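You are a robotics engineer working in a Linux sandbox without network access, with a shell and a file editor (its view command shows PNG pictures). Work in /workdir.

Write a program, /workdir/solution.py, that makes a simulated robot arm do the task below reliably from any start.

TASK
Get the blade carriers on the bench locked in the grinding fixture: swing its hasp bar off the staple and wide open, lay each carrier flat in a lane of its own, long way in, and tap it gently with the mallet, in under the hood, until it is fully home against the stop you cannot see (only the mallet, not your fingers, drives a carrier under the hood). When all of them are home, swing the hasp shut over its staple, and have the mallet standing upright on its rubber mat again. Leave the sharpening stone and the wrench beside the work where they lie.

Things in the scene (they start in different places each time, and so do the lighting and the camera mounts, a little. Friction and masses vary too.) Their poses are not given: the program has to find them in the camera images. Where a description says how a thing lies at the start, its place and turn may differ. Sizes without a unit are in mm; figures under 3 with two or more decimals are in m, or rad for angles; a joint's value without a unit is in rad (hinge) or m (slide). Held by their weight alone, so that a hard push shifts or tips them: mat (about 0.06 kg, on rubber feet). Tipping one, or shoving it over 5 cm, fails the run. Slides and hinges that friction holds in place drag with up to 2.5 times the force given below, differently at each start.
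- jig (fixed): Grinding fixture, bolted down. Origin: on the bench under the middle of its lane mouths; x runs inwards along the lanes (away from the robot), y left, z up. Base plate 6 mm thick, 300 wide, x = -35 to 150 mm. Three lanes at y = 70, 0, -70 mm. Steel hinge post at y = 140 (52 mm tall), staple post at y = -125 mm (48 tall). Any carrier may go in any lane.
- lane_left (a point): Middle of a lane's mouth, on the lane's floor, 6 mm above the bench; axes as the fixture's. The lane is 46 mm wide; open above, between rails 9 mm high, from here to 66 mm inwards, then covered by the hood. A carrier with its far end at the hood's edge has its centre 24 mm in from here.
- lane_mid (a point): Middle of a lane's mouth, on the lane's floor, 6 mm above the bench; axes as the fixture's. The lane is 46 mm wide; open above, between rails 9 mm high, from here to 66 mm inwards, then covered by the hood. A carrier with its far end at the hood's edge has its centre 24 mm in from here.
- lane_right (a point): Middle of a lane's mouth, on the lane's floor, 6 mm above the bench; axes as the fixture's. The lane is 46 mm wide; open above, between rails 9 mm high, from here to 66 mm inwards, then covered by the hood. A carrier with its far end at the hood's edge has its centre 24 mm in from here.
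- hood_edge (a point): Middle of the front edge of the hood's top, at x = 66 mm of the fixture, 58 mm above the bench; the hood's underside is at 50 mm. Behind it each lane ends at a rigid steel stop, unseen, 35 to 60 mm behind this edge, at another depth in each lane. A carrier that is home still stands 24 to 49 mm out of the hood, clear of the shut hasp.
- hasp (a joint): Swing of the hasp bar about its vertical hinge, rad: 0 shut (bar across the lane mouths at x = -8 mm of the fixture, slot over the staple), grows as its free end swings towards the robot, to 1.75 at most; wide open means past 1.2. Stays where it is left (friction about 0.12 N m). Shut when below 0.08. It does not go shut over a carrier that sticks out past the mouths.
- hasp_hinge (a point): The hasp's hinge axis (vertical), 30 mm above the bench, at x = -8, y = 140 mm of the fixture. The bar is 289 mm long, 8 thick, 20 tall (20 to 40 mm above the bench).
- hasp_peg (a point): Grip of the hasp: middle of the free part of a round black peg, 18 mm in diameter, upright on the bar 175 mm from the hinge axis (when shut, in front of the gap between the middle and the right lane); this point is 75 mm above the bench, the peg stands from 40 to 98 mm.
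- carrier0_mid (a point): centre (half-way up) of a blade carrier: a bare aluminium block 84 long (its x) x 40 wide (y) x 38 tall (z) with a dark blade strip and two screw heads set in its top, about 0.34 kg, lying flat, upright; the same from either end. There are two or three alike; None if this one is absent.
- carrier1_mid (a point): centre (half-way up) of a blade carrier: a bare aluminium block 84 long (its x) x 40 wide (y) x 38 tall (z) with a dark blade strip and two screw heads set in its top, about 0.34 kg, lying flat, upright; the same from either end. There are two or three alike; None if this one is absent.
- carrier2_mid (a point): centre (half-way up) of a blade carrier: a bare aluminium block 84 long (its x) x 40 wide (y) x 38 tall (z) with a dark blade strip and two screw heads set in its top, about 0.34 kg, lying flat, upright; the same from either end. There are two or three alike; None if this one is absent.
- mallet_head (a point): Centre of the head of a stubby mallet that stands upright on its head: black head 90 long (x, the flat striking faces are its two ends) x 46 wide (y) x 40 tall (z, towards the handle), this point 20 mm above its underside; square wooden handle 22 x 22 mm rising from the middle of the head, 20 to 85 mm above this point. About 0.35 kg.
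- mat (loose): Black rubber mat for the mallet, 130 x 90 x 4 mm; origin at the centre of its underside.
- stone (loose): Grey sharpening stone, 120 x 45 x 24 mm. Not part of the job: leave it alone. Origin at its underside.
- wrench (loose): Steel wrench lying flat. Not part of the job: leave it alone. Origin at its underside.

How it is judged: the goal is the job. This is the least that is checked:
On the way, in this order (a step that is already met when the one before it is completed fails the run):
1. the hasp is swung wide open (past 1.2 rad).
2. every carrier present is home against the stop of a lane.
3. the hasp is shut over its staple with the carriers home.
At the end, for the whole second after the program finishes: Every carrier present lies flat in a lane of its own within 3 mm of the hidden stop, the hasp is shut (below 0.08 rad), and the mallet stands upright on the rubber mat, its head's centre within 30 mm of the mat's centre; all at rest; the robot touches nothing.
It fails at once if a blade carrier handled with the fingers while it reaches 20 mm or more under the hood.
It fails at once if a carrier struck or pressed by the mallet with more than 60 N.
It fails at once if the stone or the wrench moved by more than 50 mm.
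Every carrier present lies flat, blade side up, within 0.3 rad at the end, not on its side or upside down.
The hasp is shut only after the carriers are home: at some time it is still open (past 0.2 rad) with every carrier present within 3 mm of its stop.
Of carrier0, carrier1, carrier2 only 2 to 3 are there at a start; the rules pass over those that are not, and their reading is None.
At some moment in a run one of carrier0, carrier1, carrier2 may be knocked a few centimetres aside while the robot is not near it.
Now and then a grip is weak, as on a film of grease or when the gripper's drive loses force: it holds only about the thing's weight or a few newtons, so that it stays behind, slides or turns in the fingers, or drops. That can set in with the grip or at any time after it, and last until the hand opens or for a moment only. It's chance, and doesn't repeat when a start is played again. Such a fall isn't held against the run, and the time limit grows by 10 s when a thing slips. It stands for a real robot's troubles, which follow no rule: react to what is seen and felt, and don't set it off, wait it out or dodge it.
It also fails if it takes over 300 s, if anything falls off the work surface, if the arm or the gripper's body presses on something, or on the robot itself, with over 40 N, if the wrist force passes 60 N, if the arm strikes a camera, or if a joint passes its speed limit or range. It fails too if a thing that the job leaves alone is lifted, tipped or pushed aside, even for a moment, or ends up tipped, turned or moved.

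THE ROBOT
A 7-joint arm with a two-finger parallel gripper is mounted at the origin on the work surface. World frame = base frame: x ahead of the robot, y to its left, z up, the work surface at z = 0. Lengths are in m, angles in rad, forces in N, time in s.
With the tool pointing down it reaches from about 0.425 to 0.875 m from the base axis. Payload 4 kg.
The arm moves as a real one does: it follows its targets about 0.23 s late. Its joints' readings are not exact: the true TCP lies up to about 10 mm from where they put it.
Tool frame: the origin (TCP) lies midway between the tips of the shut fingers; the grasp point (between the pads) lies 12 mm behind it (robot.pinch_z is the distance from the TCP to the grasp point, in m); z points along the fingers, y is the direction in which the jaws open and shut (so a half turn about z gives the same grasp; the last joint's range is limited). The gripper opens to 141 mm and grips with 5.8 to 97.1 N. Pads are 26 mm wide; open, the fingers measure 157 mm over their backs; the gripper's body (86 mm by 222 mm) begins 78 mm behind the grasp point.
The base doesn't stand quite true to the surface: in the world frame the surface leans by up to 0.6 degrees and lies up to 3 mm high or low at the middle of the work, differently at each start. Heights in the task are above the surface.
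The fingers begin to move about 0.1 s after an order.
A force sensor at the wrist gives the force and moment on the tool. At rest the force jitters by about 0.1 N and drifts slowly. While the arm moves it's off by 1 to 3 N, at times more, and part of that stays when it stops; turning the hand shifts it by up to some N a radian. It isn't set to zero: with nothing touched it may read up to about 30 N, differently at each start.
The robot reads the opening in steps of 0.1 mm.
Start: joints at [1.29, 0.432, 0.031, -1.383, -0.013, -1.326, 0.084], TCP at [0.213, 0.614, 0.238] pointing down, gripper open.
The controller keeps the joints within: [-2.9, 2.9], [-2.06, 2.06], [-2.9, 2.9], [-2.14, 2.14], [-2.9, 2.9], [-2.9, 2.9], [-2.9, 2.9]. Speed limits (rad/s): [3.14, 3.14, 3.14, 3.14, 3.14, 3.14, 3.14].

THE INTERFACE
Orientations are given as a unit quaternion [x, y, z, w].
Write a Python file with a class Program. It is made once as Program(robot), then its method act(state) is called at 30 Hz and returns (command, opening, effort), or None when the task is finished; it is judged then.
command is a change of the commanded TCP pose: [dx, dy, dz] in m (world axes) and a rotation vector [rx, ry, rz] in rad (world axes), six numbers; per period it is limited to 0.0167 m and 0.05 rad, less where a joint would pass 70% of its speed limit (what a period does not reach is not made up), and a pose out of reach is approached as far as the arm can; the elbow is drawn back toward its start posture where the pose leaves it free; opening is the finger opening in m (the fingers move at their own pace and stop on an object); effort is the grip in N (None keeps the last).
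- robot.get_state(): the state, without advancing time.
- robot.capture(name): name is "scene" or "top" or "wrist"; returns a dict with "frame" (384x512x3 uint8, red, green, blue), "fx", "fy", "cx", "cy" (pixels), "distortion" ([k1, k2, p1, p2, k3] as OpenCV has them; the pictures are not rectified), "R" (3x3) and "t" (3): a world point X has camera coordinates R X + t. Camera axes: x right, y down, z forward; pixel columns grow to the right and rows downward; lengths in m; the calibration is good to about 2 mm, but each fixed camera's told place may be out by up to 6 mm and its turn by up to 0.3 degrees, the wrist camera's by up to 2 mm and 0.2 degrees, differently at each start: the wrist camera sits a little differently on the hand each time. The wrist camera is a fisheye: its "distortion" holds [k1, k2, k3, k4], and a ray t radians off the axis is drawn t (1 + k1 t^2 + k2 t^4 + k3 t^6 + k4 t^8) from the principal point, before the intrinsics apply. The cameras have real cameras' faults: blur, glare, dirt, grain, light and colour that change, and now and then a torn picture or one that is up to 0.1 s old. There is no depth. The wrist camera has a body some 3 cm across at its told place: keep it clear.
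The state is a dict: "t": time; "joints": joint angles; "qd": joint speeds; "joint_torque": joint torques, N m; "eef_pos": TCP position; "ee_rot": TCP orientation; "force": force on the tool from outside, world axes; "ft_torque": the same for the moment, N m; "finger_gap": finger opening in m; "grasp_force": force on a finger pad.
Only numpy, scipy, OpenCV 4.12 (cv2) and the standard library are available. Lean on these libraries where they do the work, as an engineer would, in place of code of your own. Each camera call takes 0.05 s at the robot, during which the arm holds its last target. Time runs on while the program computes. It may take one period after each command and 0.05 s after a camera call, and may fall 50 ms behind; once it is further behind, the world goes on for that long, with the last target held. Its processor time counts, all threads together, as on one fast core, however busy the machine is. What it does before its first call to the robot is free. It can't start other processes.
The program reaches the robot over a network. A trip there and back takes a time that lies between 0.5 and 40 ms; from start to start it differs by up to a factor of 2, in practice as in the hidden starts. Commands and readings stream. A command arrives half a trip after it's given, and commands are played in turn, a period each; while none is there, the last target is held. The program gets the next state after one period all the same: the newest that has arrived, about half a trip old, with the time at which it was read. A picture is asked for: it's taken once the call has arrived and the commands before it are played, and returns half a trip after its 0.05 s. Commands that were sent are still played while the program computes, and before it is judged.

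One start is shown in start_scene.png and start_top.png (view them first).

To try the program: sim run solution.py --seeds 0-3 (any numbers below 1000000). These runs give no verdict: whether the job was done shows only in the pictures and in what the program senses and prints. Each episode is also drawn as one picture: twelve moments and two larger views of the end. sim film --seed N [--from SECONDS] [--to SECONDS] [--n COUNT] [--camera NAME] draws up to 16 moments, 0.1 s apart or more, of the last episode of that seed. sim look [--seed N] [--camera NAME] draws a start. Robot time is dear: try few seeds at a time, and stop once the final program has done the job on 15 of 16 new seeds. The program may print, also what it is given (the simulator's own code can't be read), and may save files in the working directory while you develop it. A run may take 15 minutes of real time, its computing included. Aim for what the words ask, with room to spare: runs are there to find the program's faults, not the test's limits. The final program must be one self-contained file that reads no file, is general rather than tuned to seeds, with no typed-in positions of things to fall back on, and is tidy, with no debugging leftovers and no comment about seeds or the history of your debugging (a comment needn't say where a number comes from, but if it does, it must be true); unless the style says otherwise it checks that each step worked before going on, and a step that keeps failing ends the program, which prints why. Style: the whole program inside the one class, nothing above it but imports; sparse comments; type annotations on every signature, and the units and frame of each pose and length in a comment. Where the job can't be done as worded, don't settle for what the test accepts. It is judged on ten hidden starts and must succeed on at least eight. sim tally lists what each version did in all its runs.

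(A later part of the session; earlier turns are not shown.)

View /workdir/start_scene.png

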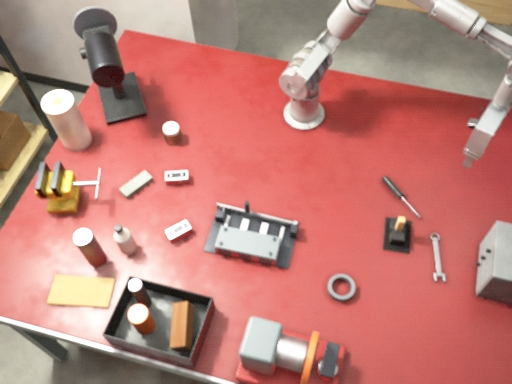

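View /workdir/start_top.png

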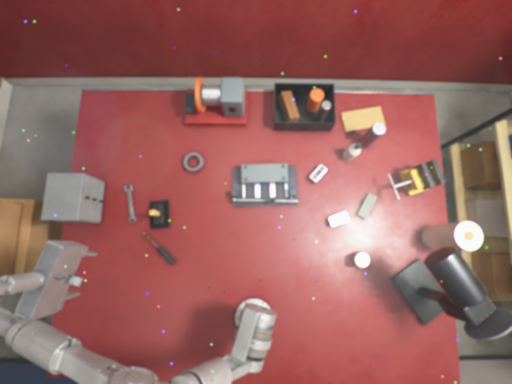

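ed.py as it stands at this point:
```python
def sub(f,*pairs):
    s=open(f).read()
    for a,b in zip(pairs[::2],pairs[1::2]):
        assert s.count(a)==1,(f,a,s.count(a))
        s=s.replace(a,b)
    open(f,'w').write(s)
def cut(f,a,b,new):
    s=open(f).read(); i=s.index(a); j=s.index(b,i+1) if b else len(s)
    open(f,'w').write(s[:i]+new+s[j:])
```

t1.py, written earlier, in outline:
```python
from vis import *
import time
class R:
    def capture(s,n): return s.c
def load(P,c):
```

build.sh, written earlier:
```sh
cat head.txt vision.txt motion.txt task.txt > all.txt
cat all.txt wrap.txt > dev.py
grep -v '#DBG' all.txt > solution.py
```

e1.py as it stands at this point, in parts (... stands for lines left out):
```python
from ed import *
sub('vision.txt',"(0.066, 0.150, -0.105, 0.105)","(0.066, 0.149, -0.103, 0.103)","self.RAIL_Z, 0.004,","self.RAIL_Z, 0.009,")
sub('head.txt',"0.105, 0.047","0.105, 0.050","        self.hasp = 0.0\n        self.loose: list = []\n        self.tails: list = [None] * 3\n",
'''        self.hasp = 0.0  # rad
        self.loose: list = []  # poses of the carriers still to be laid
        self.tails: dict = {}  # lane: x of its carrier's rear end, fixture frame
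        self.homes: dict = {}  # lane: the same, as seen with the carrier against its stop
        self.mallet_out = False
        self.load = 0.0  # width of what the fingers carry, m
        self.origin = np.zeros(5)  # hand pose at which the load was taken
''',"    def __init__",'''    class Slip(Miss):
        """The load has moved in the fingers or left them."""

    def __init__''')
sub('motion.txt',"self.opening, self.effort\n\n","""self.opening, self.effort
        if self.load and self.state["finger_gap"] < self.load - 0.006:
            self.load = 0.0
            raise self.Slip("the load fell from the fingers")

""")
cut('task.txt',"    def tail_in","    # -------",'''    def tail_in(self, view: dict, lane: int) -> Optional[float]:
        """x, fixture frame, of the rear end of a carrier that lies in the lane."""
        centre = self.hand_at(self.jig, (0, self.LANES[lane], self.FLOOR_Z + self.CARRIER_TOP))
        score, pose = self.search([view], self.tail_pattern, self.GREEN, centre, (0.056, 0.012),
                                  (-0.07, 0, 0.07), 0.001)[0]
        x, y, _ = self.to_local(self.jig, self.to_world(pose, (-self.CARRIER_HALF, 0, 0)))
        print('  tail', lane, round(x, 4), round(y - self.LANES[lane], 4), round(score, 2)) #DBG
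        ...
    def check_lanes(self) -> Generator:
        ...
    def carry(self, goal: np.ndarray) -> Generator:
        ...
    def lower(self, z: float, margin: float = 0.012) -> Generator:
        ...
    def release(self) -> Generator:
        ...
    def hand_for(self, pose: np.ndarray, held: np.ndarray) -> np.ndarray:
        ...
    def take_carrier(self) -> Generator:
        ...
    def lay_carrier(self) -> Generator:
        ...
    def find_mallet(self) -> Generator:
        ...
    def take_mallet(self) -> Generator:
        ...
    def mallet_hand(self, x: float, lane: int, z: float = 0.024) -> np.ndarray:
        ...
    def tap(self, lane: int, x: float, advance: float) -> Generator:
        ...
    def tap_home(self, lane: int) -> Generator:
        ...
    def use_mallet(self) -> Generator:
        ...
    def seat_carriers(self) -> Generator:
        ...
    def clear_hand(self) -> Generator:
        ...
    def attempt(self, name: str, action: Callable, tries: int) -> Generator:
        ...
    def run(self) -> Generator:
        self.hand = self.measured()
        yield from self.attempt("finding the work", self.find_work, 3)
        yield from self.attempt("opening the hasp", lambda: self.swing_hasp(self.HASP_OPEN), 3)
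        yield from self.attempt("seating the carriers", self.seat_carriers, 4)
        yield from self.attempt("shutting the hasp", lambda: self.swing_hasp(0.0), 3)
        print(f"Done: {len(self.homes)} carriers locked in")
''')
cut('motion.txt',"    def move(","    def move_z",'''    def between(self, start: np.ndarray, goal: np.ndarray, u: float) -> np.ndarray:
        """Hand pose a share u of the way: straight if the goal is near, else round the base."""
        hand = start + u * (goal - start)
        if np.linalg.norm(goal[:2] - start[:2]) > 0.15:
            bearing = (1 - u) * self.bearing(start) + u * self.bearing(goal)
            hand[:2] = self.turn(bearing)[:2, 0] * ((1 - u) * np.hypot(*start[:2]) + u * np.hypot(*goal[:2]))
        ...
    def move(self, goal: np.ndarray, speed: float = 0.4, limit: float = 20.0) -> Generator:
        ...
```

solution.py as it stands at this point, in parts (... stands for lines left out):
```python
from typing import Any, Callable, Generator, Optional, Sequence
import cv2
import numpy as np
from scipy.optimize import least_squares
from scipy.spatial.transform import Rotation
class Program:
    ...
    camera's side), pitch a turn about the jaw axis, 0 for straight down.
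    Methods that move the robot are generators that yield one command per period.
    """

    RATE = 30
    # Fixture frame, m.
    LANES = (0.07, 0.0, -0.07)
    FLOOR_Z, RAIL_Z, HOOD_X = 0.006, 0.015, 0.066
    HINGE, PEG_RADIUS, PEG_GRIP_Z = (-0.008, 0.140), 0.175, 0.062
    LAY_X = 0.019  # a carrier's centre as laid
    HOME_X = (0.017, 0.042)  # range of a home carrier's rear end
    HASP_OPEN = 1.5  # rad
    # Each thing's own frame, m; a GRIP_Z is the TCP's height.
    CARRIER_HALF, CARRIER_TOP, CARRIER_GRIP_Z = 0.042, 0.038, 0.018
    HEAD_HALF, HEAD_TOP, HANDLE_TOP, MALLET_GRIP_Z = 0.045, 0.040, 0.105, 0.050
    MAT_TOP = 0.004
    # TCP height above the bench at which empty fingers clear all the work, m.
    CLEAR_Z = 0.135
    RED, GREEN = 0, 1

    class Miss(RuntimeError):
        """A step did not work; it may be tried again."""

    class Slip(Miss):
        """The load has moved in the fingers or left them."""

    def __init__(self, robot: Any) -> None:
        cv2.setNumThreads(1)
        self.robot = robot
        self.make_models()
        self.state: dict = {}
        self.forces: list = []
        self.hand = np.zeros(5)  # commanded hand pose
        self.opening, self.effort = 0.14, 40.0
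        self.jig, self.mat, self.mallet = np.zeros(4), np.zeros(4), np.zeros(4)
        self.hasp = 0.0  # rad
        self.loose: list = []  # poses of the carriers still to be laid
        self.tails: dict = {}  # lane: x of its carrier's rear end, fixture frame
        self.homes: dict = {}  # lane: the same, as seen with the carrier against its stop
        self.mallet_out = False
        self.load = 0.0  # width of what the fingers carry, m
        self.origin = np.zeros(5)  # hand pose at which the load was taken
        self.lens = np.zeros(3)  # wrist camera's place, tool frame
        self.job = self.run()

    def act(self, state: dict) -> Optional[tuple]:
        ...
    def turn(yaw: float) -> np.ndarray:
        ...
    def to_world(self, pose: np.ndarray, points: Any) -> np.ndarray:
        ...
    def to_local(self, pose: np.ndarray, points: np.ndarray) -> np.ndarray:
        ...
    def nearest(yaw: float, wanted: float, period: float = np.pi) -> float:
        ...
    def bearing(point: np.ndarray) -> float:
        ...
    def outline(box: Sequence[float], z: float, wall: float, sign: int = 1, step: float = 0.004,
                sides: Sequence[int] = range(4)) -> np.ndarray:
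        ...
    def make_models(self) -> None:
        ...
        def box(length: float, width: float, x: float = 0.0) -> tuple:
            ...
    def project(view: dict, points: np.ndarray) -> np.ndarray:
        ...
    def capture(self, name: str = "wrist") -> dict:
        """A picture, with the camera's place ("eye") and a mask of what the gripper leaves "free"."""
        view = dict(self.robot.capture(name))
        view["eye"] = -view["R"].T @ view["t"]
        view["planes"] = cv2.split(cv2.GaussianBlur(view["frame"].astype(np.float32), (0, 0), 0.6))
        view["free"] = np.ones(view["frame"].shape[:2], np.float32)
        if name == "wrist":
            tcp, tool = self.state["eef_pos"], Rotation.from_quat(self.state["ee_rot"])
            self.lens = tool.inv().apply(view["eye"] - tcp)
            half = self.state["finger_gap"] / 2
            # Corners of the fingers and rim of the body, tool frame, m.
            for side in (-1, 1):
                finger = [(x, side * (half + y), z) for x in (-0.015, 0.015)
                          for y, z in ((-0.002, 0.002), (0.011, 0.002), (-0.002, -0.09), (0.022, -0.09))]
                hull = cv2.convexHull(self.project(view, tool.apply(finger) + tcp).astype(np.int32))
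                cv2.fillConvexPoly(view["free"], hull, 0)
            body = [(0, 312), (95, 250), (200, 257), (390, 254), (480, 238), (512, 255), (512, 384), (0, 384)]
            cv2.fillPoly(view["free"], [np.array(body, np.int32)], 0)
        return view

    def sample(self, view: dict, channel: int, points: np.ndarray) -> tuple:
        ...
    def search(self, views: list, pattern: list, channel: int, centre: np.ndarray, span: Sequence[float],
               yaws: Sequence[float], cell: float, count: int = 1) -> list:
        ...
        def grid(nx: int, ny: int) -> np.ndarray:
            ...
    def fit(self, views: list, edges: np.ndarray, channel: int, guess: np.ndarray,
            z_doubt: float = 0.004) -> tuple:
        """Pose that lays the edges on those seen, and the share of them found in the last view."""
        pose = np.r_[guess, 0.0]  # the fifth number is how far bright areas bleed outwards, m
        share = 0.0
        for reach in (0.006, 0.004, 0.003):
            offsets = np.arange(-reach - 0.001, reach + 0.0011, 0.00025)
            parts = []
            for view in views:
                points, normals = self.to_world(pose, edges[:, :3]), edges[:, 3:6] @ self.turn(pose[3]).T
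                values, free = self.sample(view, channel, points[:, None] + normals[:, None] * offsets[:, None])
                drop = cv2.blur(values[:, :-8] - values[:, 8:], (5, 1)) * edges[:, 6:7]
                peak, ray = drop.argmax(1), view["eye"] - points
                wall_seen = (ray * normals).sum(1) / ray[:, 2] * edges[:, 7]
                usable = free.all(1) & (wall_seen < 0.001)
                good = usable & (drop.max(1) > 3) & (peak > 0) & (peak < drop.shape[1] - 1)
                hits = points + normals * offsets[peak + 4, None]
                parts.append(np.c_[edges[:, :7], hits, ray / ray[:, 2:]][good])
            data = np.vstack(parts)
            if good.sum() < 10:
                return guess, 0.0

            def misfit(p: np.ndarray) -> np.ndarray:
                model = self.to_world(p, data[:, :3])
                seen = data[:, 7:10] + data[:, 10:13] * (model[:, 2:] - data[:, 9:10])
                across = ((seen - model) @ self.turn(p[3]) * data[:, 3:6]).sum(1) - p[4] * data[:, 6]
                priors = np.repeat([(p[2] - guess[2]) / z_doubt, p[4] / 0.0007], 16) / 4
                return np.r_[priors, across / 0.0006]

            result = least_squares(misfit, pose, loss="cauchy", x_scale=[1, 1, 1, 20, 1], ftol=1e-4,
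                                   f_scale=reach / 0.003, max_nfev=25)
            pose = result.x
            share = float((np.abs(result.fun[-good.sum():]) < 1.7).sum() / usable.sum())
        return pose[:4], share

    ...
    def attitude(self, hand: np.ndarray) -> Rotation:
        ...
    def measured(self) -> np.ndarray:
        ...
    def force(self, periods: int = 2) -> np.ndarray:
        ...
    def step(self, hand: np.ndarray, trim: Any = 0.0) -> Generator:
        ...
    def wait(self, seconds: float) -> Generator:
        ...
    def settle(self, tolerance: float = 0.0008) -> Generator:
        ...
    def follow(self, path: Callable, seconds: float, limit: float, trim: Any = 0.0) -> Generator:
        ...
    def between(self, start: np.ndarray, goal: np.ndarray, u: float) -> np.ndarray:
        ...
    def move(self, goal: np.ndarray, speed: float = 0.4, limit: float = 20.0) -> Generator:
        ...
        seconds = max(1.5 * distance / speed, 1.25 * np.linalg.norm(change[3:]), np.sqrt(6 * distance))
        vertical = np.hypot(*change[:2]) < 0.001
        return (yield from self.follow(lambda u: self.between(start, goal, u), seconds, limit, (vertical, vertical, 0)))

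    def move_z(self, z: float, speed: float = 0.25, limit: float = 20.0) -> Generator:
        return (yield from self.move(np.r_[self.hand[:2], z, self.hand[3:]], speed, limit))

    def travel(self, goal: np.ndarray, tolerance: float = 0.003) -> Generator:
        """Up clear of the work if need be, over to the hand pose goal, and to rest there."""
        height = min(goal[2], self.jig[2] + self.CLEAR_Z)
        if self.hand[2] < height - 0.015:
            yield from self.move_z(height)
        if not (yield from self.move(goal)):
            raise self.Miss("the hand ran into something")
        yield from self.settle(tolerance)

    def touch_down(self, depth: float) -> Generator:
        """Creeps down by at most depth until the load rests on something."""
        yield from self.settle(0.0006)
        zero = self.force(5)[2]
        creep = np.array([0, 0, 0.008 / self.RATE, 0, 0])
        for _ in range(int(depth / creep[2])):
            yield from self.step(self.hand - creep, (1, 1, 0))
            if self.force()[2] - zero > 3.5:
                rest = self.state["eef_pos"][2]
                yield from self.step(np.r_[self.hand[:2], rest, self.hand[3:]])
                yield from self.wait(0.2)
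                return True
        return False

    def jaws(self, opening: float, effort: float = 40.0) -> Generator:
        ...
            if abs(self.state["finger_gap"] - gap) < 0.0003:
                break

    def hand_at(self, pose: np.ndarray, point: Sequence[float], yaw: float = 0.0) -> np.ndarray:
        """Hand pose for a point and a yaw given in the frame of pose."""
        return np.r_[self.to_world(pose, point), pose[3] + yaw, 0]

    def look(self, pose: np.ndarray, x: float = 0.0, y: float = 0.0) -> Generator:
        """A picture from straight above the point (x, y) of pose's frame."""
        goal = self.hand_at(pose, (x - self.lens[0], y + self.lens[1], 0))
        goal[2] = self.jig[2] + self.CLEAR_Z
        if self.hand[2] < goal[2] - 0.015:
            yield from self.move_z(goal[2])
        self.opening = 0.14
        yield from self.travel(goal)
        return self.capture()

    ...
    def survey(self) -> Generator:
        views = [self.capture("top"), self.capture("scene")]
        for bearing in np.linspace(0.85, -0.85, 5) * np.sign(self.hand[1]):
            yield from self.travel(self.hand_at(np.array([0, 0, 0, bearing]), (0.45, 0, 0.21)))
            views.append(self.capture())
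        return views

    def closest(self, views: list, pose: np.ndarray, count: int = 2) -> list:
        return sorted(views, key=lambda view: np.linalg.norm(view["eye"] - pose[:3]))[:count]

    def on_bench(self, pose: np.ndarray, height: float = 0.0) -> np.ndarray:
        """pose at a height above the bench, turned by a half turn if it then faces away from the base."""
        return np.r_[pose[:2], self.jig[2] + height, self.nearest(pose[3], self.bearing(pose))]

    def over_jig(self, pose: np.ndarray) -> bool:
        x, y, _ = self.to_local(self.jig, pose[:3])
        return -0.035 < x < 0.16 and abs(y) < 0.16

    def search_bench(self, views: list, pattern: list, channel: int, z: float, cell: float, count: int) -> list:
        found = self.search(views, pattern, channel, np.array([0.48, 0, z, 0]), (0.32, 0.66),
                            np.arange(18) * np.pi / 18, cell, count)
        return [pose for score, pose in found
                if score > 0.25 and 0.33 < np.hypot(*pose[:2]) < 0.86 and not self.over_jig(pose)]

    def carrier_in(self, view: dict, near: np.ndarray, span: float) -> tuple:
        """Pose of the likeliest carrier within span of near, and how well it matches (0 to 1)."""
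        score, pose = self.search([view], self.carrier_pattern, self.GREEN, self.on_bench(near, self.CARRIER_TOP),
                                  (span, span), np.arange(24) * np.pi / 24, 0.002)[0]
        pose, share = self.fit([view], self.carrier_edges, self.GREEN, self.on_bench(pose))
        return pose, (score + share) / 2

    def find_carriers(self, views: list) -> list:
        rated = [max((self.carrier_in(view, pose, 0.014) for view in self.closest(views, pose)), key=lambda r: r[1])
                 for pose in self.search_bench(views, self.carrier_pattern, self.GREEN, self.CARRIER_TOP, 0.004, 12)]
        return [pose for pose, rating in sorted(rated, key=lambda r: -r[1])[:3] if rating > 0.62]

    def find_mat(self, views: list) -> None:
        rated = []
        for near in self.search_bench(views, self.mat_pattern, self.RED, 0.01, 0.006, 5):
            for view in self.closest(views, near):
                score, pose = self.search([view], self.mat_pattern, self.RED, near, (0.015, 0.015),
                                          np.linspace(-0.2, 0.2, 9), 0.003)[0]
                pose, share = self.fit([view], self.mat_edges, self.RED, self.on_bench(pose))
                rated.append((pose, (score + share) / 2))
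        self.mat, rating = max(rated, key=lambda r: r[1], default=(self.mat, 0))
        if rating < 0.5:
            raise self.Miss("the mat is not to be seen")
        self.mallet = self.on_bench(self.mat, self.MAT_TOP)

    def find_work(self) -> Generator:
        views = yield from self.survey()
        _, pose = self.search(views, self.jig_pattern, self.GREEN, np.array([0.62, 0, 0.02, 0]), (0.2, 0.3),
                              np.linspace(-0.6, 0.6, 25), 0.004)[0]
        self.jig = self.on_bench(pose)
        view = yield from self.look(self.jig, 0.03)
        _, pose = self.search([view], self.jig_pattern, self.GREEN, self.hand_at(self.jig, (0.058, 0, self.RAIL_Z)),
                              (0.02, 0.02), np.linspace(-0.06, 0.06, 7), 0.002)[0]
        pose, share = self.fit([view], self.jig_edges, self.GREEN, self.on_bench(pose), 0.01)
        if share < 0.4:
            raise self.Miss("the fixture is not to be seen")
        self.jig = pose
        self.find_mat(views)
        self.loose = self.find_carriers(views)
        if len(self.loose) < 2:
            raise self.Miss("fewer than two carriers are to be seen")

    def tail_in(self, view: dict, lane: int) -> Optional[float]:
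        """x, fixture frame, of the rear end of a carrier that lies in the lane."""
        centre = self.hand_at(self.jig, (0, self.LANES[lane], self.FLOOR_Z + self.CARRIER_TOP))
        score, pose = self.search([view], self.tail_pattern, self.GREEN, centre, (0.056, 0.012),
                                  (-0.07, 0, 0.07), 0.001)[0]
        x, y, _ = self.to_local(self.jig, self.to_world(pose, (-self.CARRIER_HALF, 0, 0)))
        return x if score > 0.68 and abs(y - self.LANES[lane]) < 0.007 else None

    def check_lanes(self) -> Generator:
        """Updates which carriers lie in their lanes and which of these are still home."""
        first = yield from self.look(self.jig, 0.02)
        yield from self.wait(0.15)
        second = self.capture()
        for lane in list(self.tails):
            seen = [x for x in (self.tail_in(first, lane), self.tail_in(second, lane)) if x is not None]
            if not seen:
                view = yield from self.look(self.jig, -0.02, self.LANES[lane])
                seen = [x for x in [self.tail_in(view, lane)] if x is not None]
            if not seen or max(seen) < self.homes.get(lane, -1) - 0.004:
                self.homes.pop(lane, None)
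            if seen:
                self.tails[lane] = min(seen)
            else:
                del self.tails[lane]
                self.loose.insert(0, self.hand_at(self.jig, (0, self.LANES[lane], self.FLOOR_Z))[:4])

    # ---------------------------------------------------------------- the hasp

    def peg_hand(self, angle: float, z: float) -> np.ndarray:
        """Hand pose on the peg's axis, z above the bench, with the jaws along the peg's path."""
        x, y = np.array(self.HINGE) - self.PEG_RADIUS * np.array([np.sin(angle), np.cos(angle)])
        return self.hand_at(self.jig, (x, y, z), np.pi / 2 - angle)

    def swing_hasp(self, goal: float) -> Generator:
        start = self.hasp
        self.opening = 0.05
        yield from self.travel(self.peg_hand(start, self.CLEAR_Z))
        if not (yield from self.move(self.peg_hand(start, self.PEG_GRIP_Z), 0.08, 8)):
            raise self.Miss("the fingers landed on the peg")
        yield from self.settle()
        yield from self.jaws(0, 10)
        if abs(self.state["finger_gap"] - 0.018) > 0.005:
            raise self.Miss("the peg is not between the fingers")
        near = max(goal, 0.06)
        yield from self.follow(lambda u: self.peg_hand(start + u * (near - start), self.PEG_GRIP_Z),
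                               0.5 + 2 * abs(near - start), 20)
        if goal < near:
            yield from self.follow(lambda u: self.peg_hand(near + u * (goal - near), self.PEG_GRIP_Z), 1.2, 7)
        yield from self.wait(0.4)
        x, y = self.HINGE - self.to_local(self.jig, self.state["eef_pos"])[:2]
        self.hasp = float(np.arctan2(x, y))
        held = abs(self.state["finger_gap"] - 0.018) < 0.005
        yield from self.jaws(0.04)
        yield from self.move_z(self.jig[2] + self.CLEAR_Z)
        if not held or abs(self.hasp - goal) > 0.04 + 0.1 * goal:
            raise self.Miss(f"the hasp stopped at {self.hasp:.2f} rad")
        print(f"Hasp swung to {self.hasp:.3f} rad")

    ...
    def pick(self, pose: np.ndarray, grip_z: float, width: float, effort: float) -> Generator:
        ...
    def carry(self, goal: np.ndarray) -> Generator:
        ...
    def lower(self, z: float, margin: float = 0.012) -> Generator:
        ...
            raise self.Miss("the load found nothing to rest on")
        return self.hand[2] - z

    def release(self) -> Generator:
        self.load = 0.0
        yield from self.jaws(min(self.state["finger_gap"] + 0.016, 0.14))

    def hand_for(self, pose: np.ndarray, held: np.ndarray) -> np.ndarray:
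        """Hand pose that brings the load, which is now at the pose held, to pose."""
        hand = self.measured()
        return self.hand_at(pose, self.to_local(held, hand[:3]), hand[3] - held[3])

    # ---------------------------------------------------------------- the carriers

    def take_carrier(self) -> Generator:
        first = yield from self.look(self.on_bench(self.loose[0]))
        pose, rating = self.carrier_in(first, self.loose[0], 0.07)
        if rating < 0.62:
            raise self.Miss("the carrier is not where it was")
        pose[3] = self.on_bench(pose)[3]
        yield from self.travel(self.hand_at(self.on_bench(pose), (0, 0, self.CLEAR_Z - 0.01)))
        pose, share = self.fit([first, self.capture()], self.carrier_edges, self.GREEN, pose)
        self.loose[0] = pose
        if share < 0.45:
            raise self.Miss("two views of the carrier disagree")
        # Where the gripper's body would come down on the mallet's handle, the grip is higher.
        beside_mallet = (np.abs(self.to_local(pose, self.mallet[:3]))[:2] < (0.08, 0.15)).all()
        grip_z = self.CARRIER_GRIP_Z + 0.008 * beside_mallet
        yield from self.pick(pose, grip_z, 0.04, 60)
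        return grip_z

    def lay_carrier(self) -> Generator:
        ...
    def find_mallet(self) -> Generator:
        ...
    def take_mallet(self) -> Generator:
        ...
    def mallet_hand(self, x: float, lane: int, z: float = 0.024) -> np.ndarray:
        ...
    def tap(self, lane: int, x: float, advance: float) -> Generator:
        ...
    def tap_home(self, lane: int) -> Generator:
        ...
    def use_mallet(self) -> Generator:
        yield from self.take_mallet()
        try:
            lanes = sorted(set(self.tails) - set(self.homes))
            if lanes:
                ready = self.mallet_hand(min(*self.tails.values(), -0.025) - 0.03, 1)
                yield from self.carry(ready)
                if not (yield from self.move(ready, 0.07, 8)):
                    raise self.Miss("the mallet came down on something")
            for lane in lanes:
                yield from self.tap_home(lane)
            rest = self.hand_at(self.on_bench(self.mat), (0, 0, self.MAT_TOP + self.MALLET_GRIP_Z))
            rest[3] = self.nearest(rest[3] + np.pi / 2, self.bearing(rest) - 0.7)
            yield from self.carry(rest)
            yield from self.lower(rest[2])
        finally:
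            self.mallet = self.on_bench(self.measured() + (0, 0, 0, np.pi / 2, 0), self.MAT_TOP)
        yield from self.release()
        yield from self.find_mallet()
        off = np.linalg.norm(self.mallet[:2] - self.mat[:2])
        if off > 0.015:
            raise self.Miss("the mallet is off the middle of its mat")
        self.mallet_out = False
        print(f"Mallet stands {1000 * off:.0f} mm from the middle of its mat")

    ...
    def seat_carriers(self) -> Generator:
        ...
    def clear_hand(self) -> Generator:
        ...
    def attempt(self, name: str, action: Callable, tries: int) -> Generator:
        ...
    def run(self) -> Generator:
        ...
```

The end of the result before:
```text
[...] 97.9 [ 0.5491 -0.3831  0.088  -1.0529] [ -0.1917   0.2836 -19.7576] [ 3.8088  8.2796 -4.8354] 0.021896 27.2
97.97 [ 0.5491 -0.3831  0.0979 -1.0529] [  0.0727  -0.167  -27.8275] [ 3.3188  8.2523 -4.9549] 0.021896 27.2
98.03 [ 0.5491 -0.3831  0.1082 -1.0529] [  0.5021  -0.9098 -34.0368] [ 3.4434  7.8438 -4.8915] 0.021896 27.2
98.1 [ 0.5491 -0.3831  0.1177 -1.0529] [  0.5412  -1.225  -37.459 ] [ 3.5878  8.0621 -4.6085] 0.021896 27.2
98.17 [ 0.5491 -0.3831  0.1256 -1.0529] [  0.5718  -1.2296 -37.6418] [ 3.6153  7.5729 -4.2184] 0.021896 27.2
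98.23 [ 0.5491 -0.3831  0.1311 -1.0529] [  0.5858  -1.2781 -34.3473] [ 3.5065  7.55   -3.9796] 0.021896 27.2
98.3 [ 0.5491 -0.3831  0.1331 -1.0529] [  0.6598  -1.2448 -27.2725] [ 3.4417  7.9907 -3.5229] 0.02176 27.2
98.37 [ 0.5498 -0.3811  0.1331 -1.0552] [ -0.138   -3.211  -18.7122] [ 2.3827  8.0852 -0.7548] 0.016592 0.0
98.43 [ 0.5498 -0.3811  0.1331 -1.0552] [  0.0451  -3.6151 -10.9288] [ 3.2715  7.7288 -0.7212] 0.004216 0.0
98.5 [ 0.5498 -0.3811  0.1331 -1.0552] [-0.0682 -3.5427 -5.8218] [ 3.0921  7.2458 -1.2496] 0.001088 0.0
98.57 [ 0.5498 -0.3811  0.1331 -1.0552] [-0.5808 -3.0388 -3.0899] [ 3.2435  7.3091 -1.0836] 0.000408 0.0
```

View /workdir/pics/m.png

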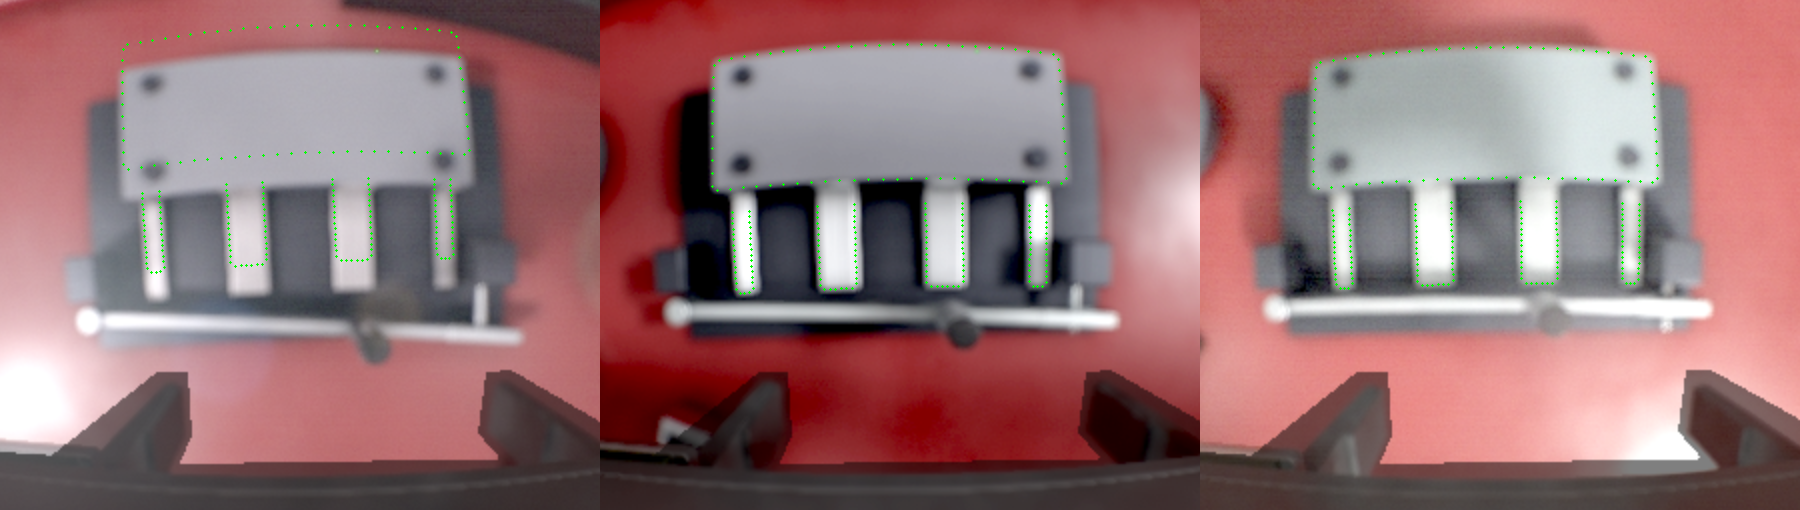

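```bash
cd /workdir; cat > e2.py <<'E'
from ed import *
sub('vision.txt','''        view["eye"] = -view["R"].T @ view["t"]
''','''        tcp, tool = self.state["eef_pos"], Rotation.from_quat(self.state["ee_rot"])
        if name == "wrist":
            view["t"] = view["t"] + view["R"] @ tool.apply(self.lens_error)
        view["eye"] = -view["R"].T @ view["t"]
''','''            tcp, tool = self.state["eef_pos"], Rotation.from_quat(self.state["ee_rot"])
            self.lens''','''            self.lens''',"wall_seen < 0.001)","wall_seen < 0.0013)")
sub('head.txt',"        self.job =","        self.lens_error = np.zeros(3)  # its told place minus its true one, tool frame\n        self.job =",
"        self.mallet_out = False\n","        self.mallet_out = False\n        self.foot = 0.0  # handle_foot as seen on gripping the mallet\n")
sub('motion.txt',"    def touch_down",'''    def descend(self, z: float, slow: float) -> Generator:
        """Down to TCP height z, with care over the last stretch of length slow."""
        if self.hand[2] > z + slow + 0.005:
            yield from self.move_z(z + slow, 0.15, 8)
        if not (yield from self.move_z(z, 0.045, 7)):
            raise self.Miss("the hand came down on something")

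    def touch_down''',
'''        """Creeps down by at most depth until the load rests on something."""''','''        """Creeps down by at most depth until it feels a support; gives the TCP's height there."""''',
'''                yield from self.wait(0.2)
                return True
        return False''','''                yield from self.wait(0.2)
                return rest
        raise self.Miss("no support was felt below the hand")''',
'''x: float = 0.0, y: float = 0.0) -> Generator:
        """A picture from straight above the point (x, y) of pose's frame."""
        goal = self.hand_at(pose, (x - self.lens[0], y + self.lens[1], 0))''','''x: float = 0.0, y: float = 0.0, yaw: float = 0.0) -> Generator:
        """A picture from straight above the point (x, y), with the hand at yaw, all in pose's frame."""
        goal = self.hand_at(self.hand_at(pose, (x, y, 0), yaw), (-self.lens[0], self.lens[1], 0))''')
cut('task.txt',"    def carrier_in","    def find_mat(",'''    def carrier_in(self, view: dict, near: np.ndarray, span: float, height: float = 0.0,
                   others: Sequence = ()) -> tuple:
        """Pose and rating (0 to 1) of the likeliest carrier, but for others, within span of near."""
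        rated = [(near, 0.0)]
        for score, pose in self.search([view], self.carrier_pattern, self.GREEN,
                                       self.on_bench(near, height + self.CARRIER_TOP), (span, span),
                                       np.arange(24) * np.pi / 24, 0.002, 1 + len(others)):
            if all(np.linalg.norm(pose[:2] - other[:2]) > 0.03 for other in others):
                pose, share = self.fit([view], self.carrier_edges, self.GREEN, self.on_bench(pose, height))
                rated.append((pose, (score + share) / 2))
        return max(rated, key=lambda r: r[1])

    def find_carriers(self, views: list) -> list:
        rated = [max((self.carrier_in(view, pose, 0.014) for view in self.closest(views, pose)), key=lambda r: r[1])
                 for pose in self.search_bench(views, self.carrier_pattern, self.GREEN, self.CARRIER_TOP, 0.004, 14)]
        print('  carriers', np.array([r[1] for r in rated]).round(2)) #DBG
        return [pose for pose, rating in sorted(rated, key=lambda r: -r[1])[:3] if rating > 0.62]

''')
cut('task.txt',"    def find_work","    def tail_in",'''    def jig_in(self, view: dict) -> np.ndarray:
        _, near = self.search([view], self.rail_pattern, self.GREEN, self.hand_at(self.jig, (0.03, 0, self.RAIL_Z)),
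                              (0, 0.025), np.linspace(-0.09, 0.09, 13), 0.002)[0]
        fits = [self.fit([view], self.jig_edges, self.GREEN, self.on_bench(self.hand_at(near, (x, 0, 0))), 0.001)
                for x in np.linspace(-0.021, 0.021, 7)]
        pose, share = max(fits, key=lambda r: r[1])
        print('  jig', pose, np.array([r[1] for r in fits]).round(2)) #DBG
        if share < 0.4:
            raise self.Miss("the fixture is not to be seen")
        return pose

    def measure_jig(self) -> Generator:
        """Height by touching the hood; place, and the camera's own offset, from two sides."""
        first = yield from self.look(self.jig, 0.03)
        self.jig = self.jig_in(first)
        self.opening = 0.0
        yield from self.travel(self.hand_at(self.jig, (0.095, 0, 0.1)))
        yield from self.jaws(0.002)
        yield from self.descend(self.jig[2] + self.HOOD_Z + 0.015, 0.03)
        self.jig[2] = (yield from self.touch_down(0.03)) - self.HOOD_Z
        print('  hood', self.jig[2]) #DBG
        second = yield from self.look(self.jig, 0.03, 0, np.pi / 2)
        front, side = self.jig_in(first), self.jig_in(second)
        error = np.linalg.solve((self.turn(np.pi / 2) - np.eye(3))[:2, :2], self.to_local(front, side[:3])[:2])
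        print('  lens error', error) #DBG
        if np.linalg.norm(error) > 0.007 or abs(front[3] - side[3]) > 0.03:
            raise self.Miss("two views of the fixture disagree")
        self.jig = np.r_[front[:2], self.jig[2], front[3]]
        self.hasp = self.hasp_in(first)
        self.jig[:3] = self.to_world(self.jig, (*-error, 0))
        self.lens_error += (error[0], -error[1], 0)

    def find_work(self) -> Generator:
        views = yield from self.survey()
        _, pose = self.search(views, self.jig_pattern, self.GREEN, np.array([0.62, 0, 0.02, 0]), (0.2, 0.3),
                              np.linspace(-0.6, 0.6, 25), 0.004)[0]
        self.jig = self.on_bench(pose)
        self.find_mat(views)
        self.loose = self.find_carriers(views)
        if len(self.loose) < 2:
            raise self.Miss("fewer than two carriers are to be seen")
        yield from self.measure_jig()
        print(f"Found the fixture, the mat and {len(self.loose)} carriers")

    def hasp_in(self, view: dict) -> float:
        """Angle of the nearly shut hasp, rad: the ray from the hinge that runs along a bright ridge."""
        angles = np.arange(-0.03, 0.6, 0.004)
        radii = np.linspace(0.06, 0.28, 45)
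        ridges = []
        for angle in angles:
            bar = self.hand_at(self.jig, (*self.HINGE, 0.04), -np.pi / 2 - angle)
            points = self.to_world(bar, [[(x, y, 0) for x in radii] for y in (-0.008, 0, 0.008)])
            (left, middle, right), free = self.sample(view, self.GREEN, points)
            ridges.append(((middle - np.maximum(left, right)) * free.all(0)).sum())
        print('  hasp', angles[np.argmax(ridges)], max(ridges) / 45) #DBG
        return float(angles[np.argmax(ridges)])

''')
sub('task.txt',"                print('  mat', pose, round(score, 2), round(share, 2)) #DBG\n","","        if rating < 0.5:","        print('  mats', np.array([r[1] for r in rated]).round(2)) #DBG\n        if rating < 0.5:",
"abs(y - self.LANES[lane]) < 0.007","abs(y - self.LANES[lane]) < 0.008","self.homes.get(lane, -1) - 0.004","self.homes.get(lane, -1) - 0.005",
"        print('  tail', lane, round(x, 4), round(y - self.LANES[lane], 4), round(score, 2)) #DBG","        print(f'  [L{lane} {1000*x:.0f} {1000*(y - self.LANES[lane]):.0f} {score:.2f}]', end='') #DBG")
sub('vision.txt',"        top = [","        self.rail_pattern = [((0.012, 0.048, -0.12, 0.12), 0)] + [(r, 1) for r in rails]\n        top = [")
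cut('task.txt',"    def swing_hasp","    def hand_for",'''    def feel_peg(self) -> Generator:
        yield from self.jaws(0, 8)
        if abs(self.state["finger_gap"] - 0.018) > 0.005:
            raise self.Miss("the peg is not between the fingers")

    def swing_hasp(self, goal: float) -> Generator:
        """The fingers enclose the peg with a little play, so that it cannot bind between the pads."""
        start, near = self.hasp, max(goal, 0.06)
        yield from self.rise()
        self.opening = 0.05
        yield from self.travel(self.peg_hand(start, self.CLEAR_Z))
        yield from self.descend(self.jig[2] + self.PEG_GRIP_Z, 0.04)
        yield from self.feel_peg()
        yield from self.jaws(0.023)
        free = yield from self.follow(lambda u: self.peg_hand(start + u * (near - start), self.PEG_GRIP_Z),
                                      0.5 + 2.4 * abs(near - start), 15)
        if free and goal < near:
            yield from self.follow(lambda u: self.peg_hand(near + u * (goal - near), self.PEG_GRIP_Z), 1.2, 10)
        yield from self.wait(0.3)
        yield from self.feel_peg()
        x, y = self.HINGE - self.to_local(self.jig, self.state["eef_pos"])[:2]
        self.hasp = float(np.arctan2(x, y))
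        yield from self.jaws(0.04)
        yield from self.rise()
        if abs(self.hasp - goal) > 0.06:
            raise self.Miss(f"the hasp stopped at {self.hasp:.2f} rad")
        print(f"Hasp swung to {self.hasp:.2f} rad")

    def free_swing(self, pose: np.ndarray, edges: np.ndarray) -> float:
        """Hasp angle, rad, up to which the bar keeps 3 cm from a thing."""
        x, y = (self.HINGE - self.to_local(self.jig, self.to_world(pose, edges[:, :3]))[:, :2]).T
        angle, radius = np.arctan2(x, y), np.hypot(x, y)
        return float(np.min((angle - 0.03 / radius)[(radius < 0.295) & (angle > 0)], initial=self.HASP_OPEN))

    def open_hasp(self) -> Generator:
        """Wide open; if a carrier is in the way, as far as that one, which is then next to be laid."""
        self.loose.sort(key=lambda pose: self.free_swing(pose, self.carrier_edges))
        goal = min([max(self.free_swing(self.mallet, self.head_edges), 1.32)]
                   + [max(self.free_swing(pose, self.carrier_edges), 0.6) for pose in self.loose])
        if goal > self.hasp + 0.15 or self.hasp < 1.26 < goal:
            yield from self.swing_hasp(goal)

    def shut_hasp(self) -> Generator:
        yield from self.swing_hasp(-0.015)
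        self.hasp = self.hasp_in((yield from self.look(self.jig, 0.02)))
        if self.hasp > 0.05:
            raise self.Miss(f"the hasp is seen open by {self.hasp:.2f} rad")

    # ---------------------------------------------------------------- carrying

    def grip(self, width: float, effort: float) -> Generator:
        yield from self.settle()
        self.origin = self.hand
        yield from self.jaws(0, 15)
        yield from self.jaws(0, effort)
        print('  grip', self.state['t'], self.state['finger_gap'], self.state['grasp_force']) #DBG
        if abs(self.state["finger_gap"] - width) > 0.003:
            raise self.Miss("the fingers did not close on the expected width")
        if self.state["grasp_force"] < 0.6 * effort:
            raise self.Miss("the grip is weak")
        self.load = width

    def carry(self, goal: np.ndarray, hang: float, tall: Sequence = ()) -> Generator:
        """Takes a load that hangs this far below the TCP to above goal, over the peg and tall things."""
        tall = [pose[:2] for pose in (self.peg_hand(self.hasp, 0), *tall)]
        way = np.array([self.between(self.hand, goal, u)[:2] for u in np.linspace(0, 1, 30)])
        crowded = np.linalg.norm(way[:, None] - tall, axis=-1).min() < 0.08
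        height = self.jig[2] + hang + (0.13 if crowded else 0.078)
        yield from self.move_z(height)
        yield from self.travel(np.r_[goal[:2], height, goal[3:]], 0.001)

    def set_down(self, z: float) -> Generator:
        """Lowers the load until it rests, which is due at TCP height z, and lets go."""
        if self.hand[2] > z + 0.04:
            yield from self.move_z(z + 0.035, 0.1, 7)
        yield from self.move_z(z + 0.012, 0.035, 6)
        rest = yield from self.touch_down(self.hand[2] - z + 0.015)
        print('  rests', self.state['t'], round(rest - z, 4)) #DBG
        yield from self.release()

    def release(self) -> Generator:
        self.load = 0.0
        yield from self.jaws(min(self.state["finger_gap"] + 0.016, 0.14))

''')
sub('motion.txt',"    def travel",'''    def rise(self) -> Generator:
        if self.hand[2] < self.jig[2] + self.CLEAR_Z - 0.015:
            yield from self.move_z(self.jig[2] + self.CLEAR_Z)

    def travel''','''        """Up clear of the work if need be, over to the hand pose goal, and to rest there."""
        height = min(goal[2], self.jig[2] + self.CLEAR_Z)
        if self.hand[2] < height - 0.015:
            yield from self.move_z(height)
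''','','''        if self.hand[2] < goal[2] - 0.015:
            yield from self.move_z(goal[2])
''','''        yield from self.rise()
''')
cut('task.txt',"    def take_carrier",None,'''    def find_carrier(self) -> Generator:
        """Looks for the next loose carrier, which may have been knocked aside or dropped on the fixture."""
        near = self.on_bench(self.loose[0])
        others = self.loose[1:] + [self.to_world(self.jig, (x + self.CARRIER_HALF, self.LANES[lane], 0))
                                   for lane, x in self.tails.items()]
        heights = (0, 0.015, 0.035, self.HOOD_Z) if self.over_jig(near, 0.04) else (0,)
        for span, yaw, aside in ((0.08, 0, 0), (0.15, 0, 0.06), (0.15, 0.8, -0.06)):
            view = yield from self.look(near, 0, aside, yaw)
            pose, rating = max((self.carrier_in(view, near, span, z, others) for z in heights), key=lambda r: r[1])
            print('  carrier', near, pose, rating) #DBG
            if rating > 0.62:
                self.loose[0] = np.r_[pose[:3], self.nearest(pose[3], self.hand[3])]
                return view
        found = self.find_carriers((yield from self.survey()))
        if len(found) >= len(self.loose):
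            self.loose = found[:3 - len(self.tails)]
        raise self.Miss("a carrier does not lie blade up where it was last known")

    def take_carrier(self) -> Generator:
        first = yield from self.find_carrier()
        yield from self.travel(self.hand_at(self.on_bench(self.loose[0]), (0, 0, self.CLEAR_Z - 0.01)))
        pose, share = self.fit([first, self.capture()], self.carrier_edges, self.GREEN, self.loose[0], 0.008)
        print('  two views', pose, share) #DBG
        if share < 0.4:
            raise self.Miss("two views of the carrier disagree")
        # Where the gripper's body comes down over the mallet's handle or the peg, the grip is higher.
        tall = self.to_local(pose, np.array([self.mallet[:3], self.peg_hand(self.hasp, 0)[:3]]))
        grip_z = self.CARRIER_GRIP_Z + 0.008 * (np.abs(tall[:, :2]) < (0.075, 0.145)).all(1).any()
        self.opening = 0.056
        yield from self.travel(np.r_[pose[:2], self.hand[2], self.nearest(pose[3], self.hand[3]), 0])
        yield from self.jaws(self.opening)
        yield from self.descend(pose[2] + grip_z, 0.028)
        yield from self.grip(0.04, 60)
        return grip_z

    def lay_carrier(self) -> Generator:
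        grip_z = yield from self.take_carrier()
        side = self.to_local(self.jig, self.hand[:3])[1]
        lane = min(set(range(3)) - set(self.tails), key=lambda i: abs(self.LANES[i] - side))
        seat = self.hand_at(self.jig, (self.LAY_X, self.LANES[lane], self.FLOOR_Z))
        try:
            yield from self.carry(seat, grip_z, [self.mallet])
            due = self.measured()[:4] - (0, 0, grip_z, 0)
            held, share = self.fit([self.capture()], self.carrier_edges, self.GREEN, due, 0.002)
            print('  held', self.to_local(self.measured(), held[:3]), held[3] - self.measured()[3], share) #DBG
            # The jaws centre and align the carrier; only its place along them has to be seen.
            along = self.to_local(due, held[:3])[0] if share > 0.5 else 0.0
            goal = self.hand_at(seat, (-along, 0, grip_z))
            yield from self.move(np.r_[goal[:2], self.hand[2], goal[3:]])
            yield from self.set_down(goal[2])
        except self.Miss:
            self.loose[0] = self.on_bench(self.measured())
            raise
        self.loose.pop(0)
        self.tails[lane] = self.LAY_X - self.CARRIER_HALF
        yield from self.check_lanes()
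        if lane not in self.tails:
            raise self.Miss("the carrier does not lie in its lane")
        print(f"Carrier laid in lane {lane}")

    # ---------------------------------------------------------------- the mallet

    def find_mallet(self) -> Generator:
        """Locates the top of the handle from straight above, and the mat if it is in sight."""
        up = np.array([0, 0, self.HANDLE_TOP, 0])
        for _ in range(3):
            view = yield from self.look(self.on_bench(self.mallet))
            score, pose = self.search([view], self.handle_pattern, self.GREEN, self.mallet + up,
                                      (0.06, 0.06), np.linspace(-0.75, 0.75, 16), 0.0015)[0]
            pose, share = self.fit([view], self.handle_edges, self.GREEN, pose - up, 0.0005)
            print('  handle', score, pose, share) #DBG
            if score < 0.6 or share < 0.4:
                continue
            self.mallet = pose
            if np.linalg.norm(pose[:2] - view["eye"][:2]) < 0.022:
                mat, share = self.fit([view], self.mat_edges, self.RED, self.mat, 0.001)
                if share > 0.6:
                    self.mat = self.on_bench(mat)
                return
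        raise self.Miss("the mallet is not standing where it was last known")

    def handle_foot(self, view: dict) -> float:
        """Tool x, m, at which the held handle seems to meet the head; it shifts if the mallet slides."""
        xs = np.arange(0.003, 0.022, 0.00025)
        points = [(x, y, self.MALLET_GRIP_Z - self.HEAD_TOP) for y in np.linspace(-0.006, 0.006, 9) for x in xs]
        points = Rotation.from_quat(self.state["ee_rot"]).apply(points) + self.state["eef_pos"]
        profile = self.sample(view, self.RED, points.reshape(9, -1, 3))[0].mean(0)
        return float(xs[np.argmax(profile[:-12] - profile[12:]) + 6])

    def across(self, pose: np.ndarray) -> float:
        """Hand yaw with the jaws along the length of a thing at pose."""
        return self.nearest(pose[3] + np.pi / 2, self.bearing(pose) - 0.7)

    def take_mallet(self) -> Generator:
        """The jaws close along the head, so that a blow cannot swing the mallet between the pads."""
        yield from self.find_mallet()
        self.opening = 0.044
        yield from self.travel(np.r_[self.mallet[:2], self.mallet[2] + self.CLEAR_Z, self.across(self.mallet), 0])
        yield from self.jaws(self.opening)
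        yield from self.descend(self.mallet[2] + self.HANDLE_TOP - 0.012, 0.025)
        yield from self.move_z(self.mallet[2] + self.HEAD_TOP + 0.012, 0.06, 7)
        head_top = yield from self.touch_down(self.hand[2] - self.mallet[2] - self.HEAD_TOP + 0.014)
        print('  head', head_top - self.HEAD_TOP - self.mallet[2]) #DBG
        yield from self.move_z(head_top - self.HEAD_TOP + self.MALLET_GRIP_Z)
        self.mallet_out = True
        yield from self.grip(0.022, 90)
        self.foot = np.median([self.handle_foot(self.capture()) for _ in range(3)])

    def mallet_hand(self, x: float, lane: int, z: float = 0.023) -> np.ndarray:
        """Hand pose with the striking face at x and the head's underside at z, fixture frame."""
        return self.hand_at(self.jig, (x - self.HEAD_HALF, self.LANES[lane], z + self.MALLET_GRIP_Z), -np.pi / 2)

    def behind(self, lane: int) -> np.ndarray:
        """Hand pose with the mallet before a lane, clear of the base plate and of every carrier."""
        return self.mallet_hand(min(*self.tails.values(), -0.022) - 0.02, lane)

    def watch(self, lane: int) -> Generator:
        """Sees how far in the lane's carrier is and that the mallet has not moved in the fingers."""
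        for _ in range(3):
            view = self.capture()
            print(f' foot {1000 * (self.handle_foot(view) - self.foot):.1f}', end='') #DBG
            if abs(self.handle_foot(view) - self.foot) < 0.002 and self.state["grasp_force"] > 0.5 * self.effort:
                self.tails[lane] = self.tail_in(view, lane) or self.tails[lane]
                return
            yield from self.wait(0.15)
        raise self.Miss("the mallet is slipping in the fingers")

    def tap(self, lane: int, x: float) -> Generator:
        """One stroke aimed at x, fixture frame; gives the x that the face reached and the blow, N."""
        zero, start = self.force(3), len(self.forces)
        if (yield from self.move(self.mallet_hand(x, lane), 0.055, 30)):
            yield from self.wait(0.25)
        reached = self.to_local(self.jig, self.state["eef_pos"])[0] + self.HEAD_HALF
        yield from self.move(self.mallet_hand(reached - 0.01, lane), limit=np.inf)
        yield from self.wait(0.3)
        return reached, ((zero - self.forces[start:]) @ self.turn(self.jig[3])[:, 0]).max()

    def tap_home(self, lane: int) -> Generator:
        """Home is where two firm blows in a row move the carrier no further."""
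        yield from self.move(self.behind(lane), 0.07, 8)
        yield from self.settle()
        yield from self.watch(lane)
        x, solid = self.tails[lane], 0
        for _ in range(20):
            reached, blow = yield from self.tap(lane, x + np.clip(self.HOME_X[0] + 0.003 - x, 0.008, 0.013))
            print(f'\\n   tap {1000 * reached:.1f} {blow:.1f}N', end='') #DBG
            solid = solid + 1 if blow > 7 and reached - x < 0.0015 else 0
            self.tails[lane] = x = reached
            yield from self.watch(lane)
            if solid == 2 or x > self.HOME_X[1] + 0.012:
                break
        if solid < 2 or not self.HOME_X[0] - 0.006 < self.tails[lane] < self.HOME_X[1] + 0.006:
            raise self.Miss("the carrier did not come up against its stop")
        self.homes[lane] = self.tails[lane]
        print(f"Lane {lane} home: rear end at {1000 * self.tails[lane]:.0f} mm, last blow {blow:.0f} N")
        yield from self.move(self.behind(lane), 0.15)

    def tap_all(self, lanes: list) -> Generator:
        ready = self.behind(1)
        yield from self.carry(ready, self.MALLET_GRIP_Z)
        lane = 1
        try:
            yield from self.descend(ready[2], 0.04)
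            for lane in lanes:
                yield from self.tap_home(lane)
        except self.Miss:
            if self.load:  # stand the mallet on the bench, to be gripped anew
                clear = self.behind(lane)
                yield from self.move(np.r_[clear[:2], self.hand[2:]], 0.08)
                yield from self.set_down(self.jig[2] + self.MALLET_GRIP_Z)
            raise

    def use_mallet(self) -> Generator:
        yield from self.take_mallet()
        try:
            if self.unfinished():
                yield from self.tap_all(self.unfinished())
            rest = np.r_[self.mat[:2], self.jig[2] + self.MAT_TOP + self.MALLET_GRIP_Z, self.across(self.mat), 0]
            yield from self.carry(rest, self.MALLET_GRIP_Z)
            yield from self.set_down(rest[2])
        finally:
            self.mallet = self.on_bench(self.measured() + (0, 0, 0, np.pi / 2, 0), self.MAT_TOP)
        yield from self.find_mallet()
        off = np.linalg.norm(self.mallet[:2] - self.mat[:2])
        if off > 0.015:
            raise self.Miss("the mallet is off the middle of its mat")
        self.mallet_out = False
        print(f"Mallet stands {1000 * off:.0f} mm from the middle of its mat")

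    # ---------------------------------------------------------------- the job

    def unfinished(self) -> list:
        return sorted(set(self.tails) - set(self.homes))

    def confirm_home(self) -> Generator:
        yield from self.check_lanes()
        if self.loose or self.unfinished():
            raise self.Miss("a carrier has left its stop")

    def lock_carriers(self) -> Generator:
        """Does whatever part of the job is still to do."""
        if self.tails:
            yield from self.check_lanes()
        while self.loose:
            yield from self.open_hasp()
            yield from self.lay_carrier()
        if self.mallet_out or self.unfinished():
            yield from self.open_hasp()
            yield from self.use_mallet()
            yield from self.confirm_home()
        yield from self.shut_hasp()
        yield from self.confirm_home()

    def attempt(self, name: str, action: Callable, tries: int) -> Generator:
        for _ in range(tries):
            try:
                return (yield from action())
            except self.Miss as miss:
                print(f"At {self.state['t']:.0f} s, {name}: {miss}")
            yield from self.release()
            yield from self.rise()
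        raise RuntimeError(f"{name} failed {tries} times")

    def run(self) -> Generator:
        self.hand = self.measured()
        yield from self.attempt("finding the work", self.find_work, 3)
        yield from self.attempt("locking the carriers in", self.lock_carriers, 6)
        print(f"Done: {len(self.homes)} carriers home, hasp seen at {self.hasp:.3f} rad")
''')
cut('task.txt',"    def hand_for","    # ------","")
sub('task.txt','''pose: np.ndarray) -> bool:
        x, y, _ = self.to_local(self.jig, pose[:3])
        return -0.035 < x < 0.16 and abs(y) < 0.16''','''pose: np.ndarray, margin: float = 0.01) -> bool:
        x, y, _ = self.to_local(self.jig, pose[:3])
        return -0.035 - margin < x < 0.15 + margin and abs(y) < 0.15 + margin''',
'''        views = [self.capture("top"), self.capture("scene")]
''','''        views = [self.capture("top"), self.capture("scene")]
        self.opening = 0.14
''')
cut('head.txt',"    class Slip","    def __init__","")
sub('motion.txt',"self.Slip","self.Miss")
sub('head.txt',"HOOD_X = 0.006, 0.015, 0.066","HOOD_Z = 0.006, 0.015, 0.058")
E
python3 e2.py; sh build.sh; cat > t4.py <<'E'
from t1 import *
for f in glob.glob('data/run_*'):
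    D,T,J,M=pickle.load(open(f,'rb')); P=Program(R()); print(f,J)
    V=[load(P,c) for c in D[:8]]
    P.jig=P.on_bench(P.search(V[:7], P.jig_pattern, 1, np.array([0.62, 0, 0.02, 0]), (0.2, 0.3),np.linspace(-0.6, 0.6, 25), 0.004)[0][1])
    P.jig=P.jig_in(V[7]); P.hasp_in(V[7])
    print(np.array([1000*P.handle_foot(load(P,c)) for c in D if abs(c['st']['finger_gap']-.0217)<.001]))
E
python3 t4.py
```

```text
data/run_120683840.pkl [ 0.5456  0.1062 -0.0041 -0.178 ]
  jig [ 0.5451  0.1063 -0.0029 -0.1788] [0.46 0.5  0.79 0.76 0.74 0.72 0.49]
  hasp 0.018000000000000002 125.39579
[9.5  8.75 8.75 8.75 8.75 8.5  8.5  9.25 9.25 9.   8.75 8.75 8.75 8.75 9.25 9.25 9.25 9.   9.   8.75 8.75 8.75 8.75 8.75 8.75 9.   9.25]
data/run_85689639.pkl [ 0.5314 -0.009  -0.0001 -0.1301]
  jig [ 0.5317 -0.0091 -0.     -0.128 ] [0.45 0.44 0.84 0.83 0.84 0.15 0.68]
  hasp 0.066 128.92747
[ 9.5   9.75 10.   10.    9.75 10.   10.   10.   10.    9.75  9.75  9.75  9.75  9.75  9.75 10.   10.    9.75  9.75  9.75  9.75  9.75  9.75  9.75  9.75  9.75
 10.   10.    9.5  10.   10.    9.75 10.   10.    9.75 10.   10.    9.75 10.   10.  ]
data/run_109281862.pkl [ 0.6682 -0.0721 -0.0013  0.0966]
  jig [ 0.6497 -0.0734 -0.0016  0.0879] [0.3  0.58 0.55 0.61 0.51 0.53 0.47]
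  hasp 0.09 94.85922
[]
data/run_64913074.pkl [ 0.4914  0.0476 -0.005  -0.1614]
  jig [ 0.4917  0.0473 -0.0003 -0.1598] [0.41 0.41 0.73 0.74 0.73 0.53 0.51]
  hasp 0.078 72.35471
[9.   8.25 8.25 8.5  8.   8.   8.25 8.   8.   8.   8.   8.   8.   8.   8.   8.   8.   8.   8.   8.   7.   6.   4.5  4.5  4.5  4.5  4.5  4.5  4.5  4.5  4.5 ]
data/run_84798704.pkl [ 0.6068  0.0929  0.0051 -0.1238]
  jig [ 0.6072  0.0928  0.003  -0.1236] [0.16 0.16 0.47 0.46 0.21 0.   0.2 ]
  hasp 0.04200000000000001 88.47026
[10.5   9.75  9.75  9.5   9.75 10.25 10.25 10.   10.25 10.    9.75  9.75  9.75  9.75 10.25 10.   10.   10.    9.75  9.75  9.75  9.75  9.75  9.75 10.   10.
 10.   10.25]
```

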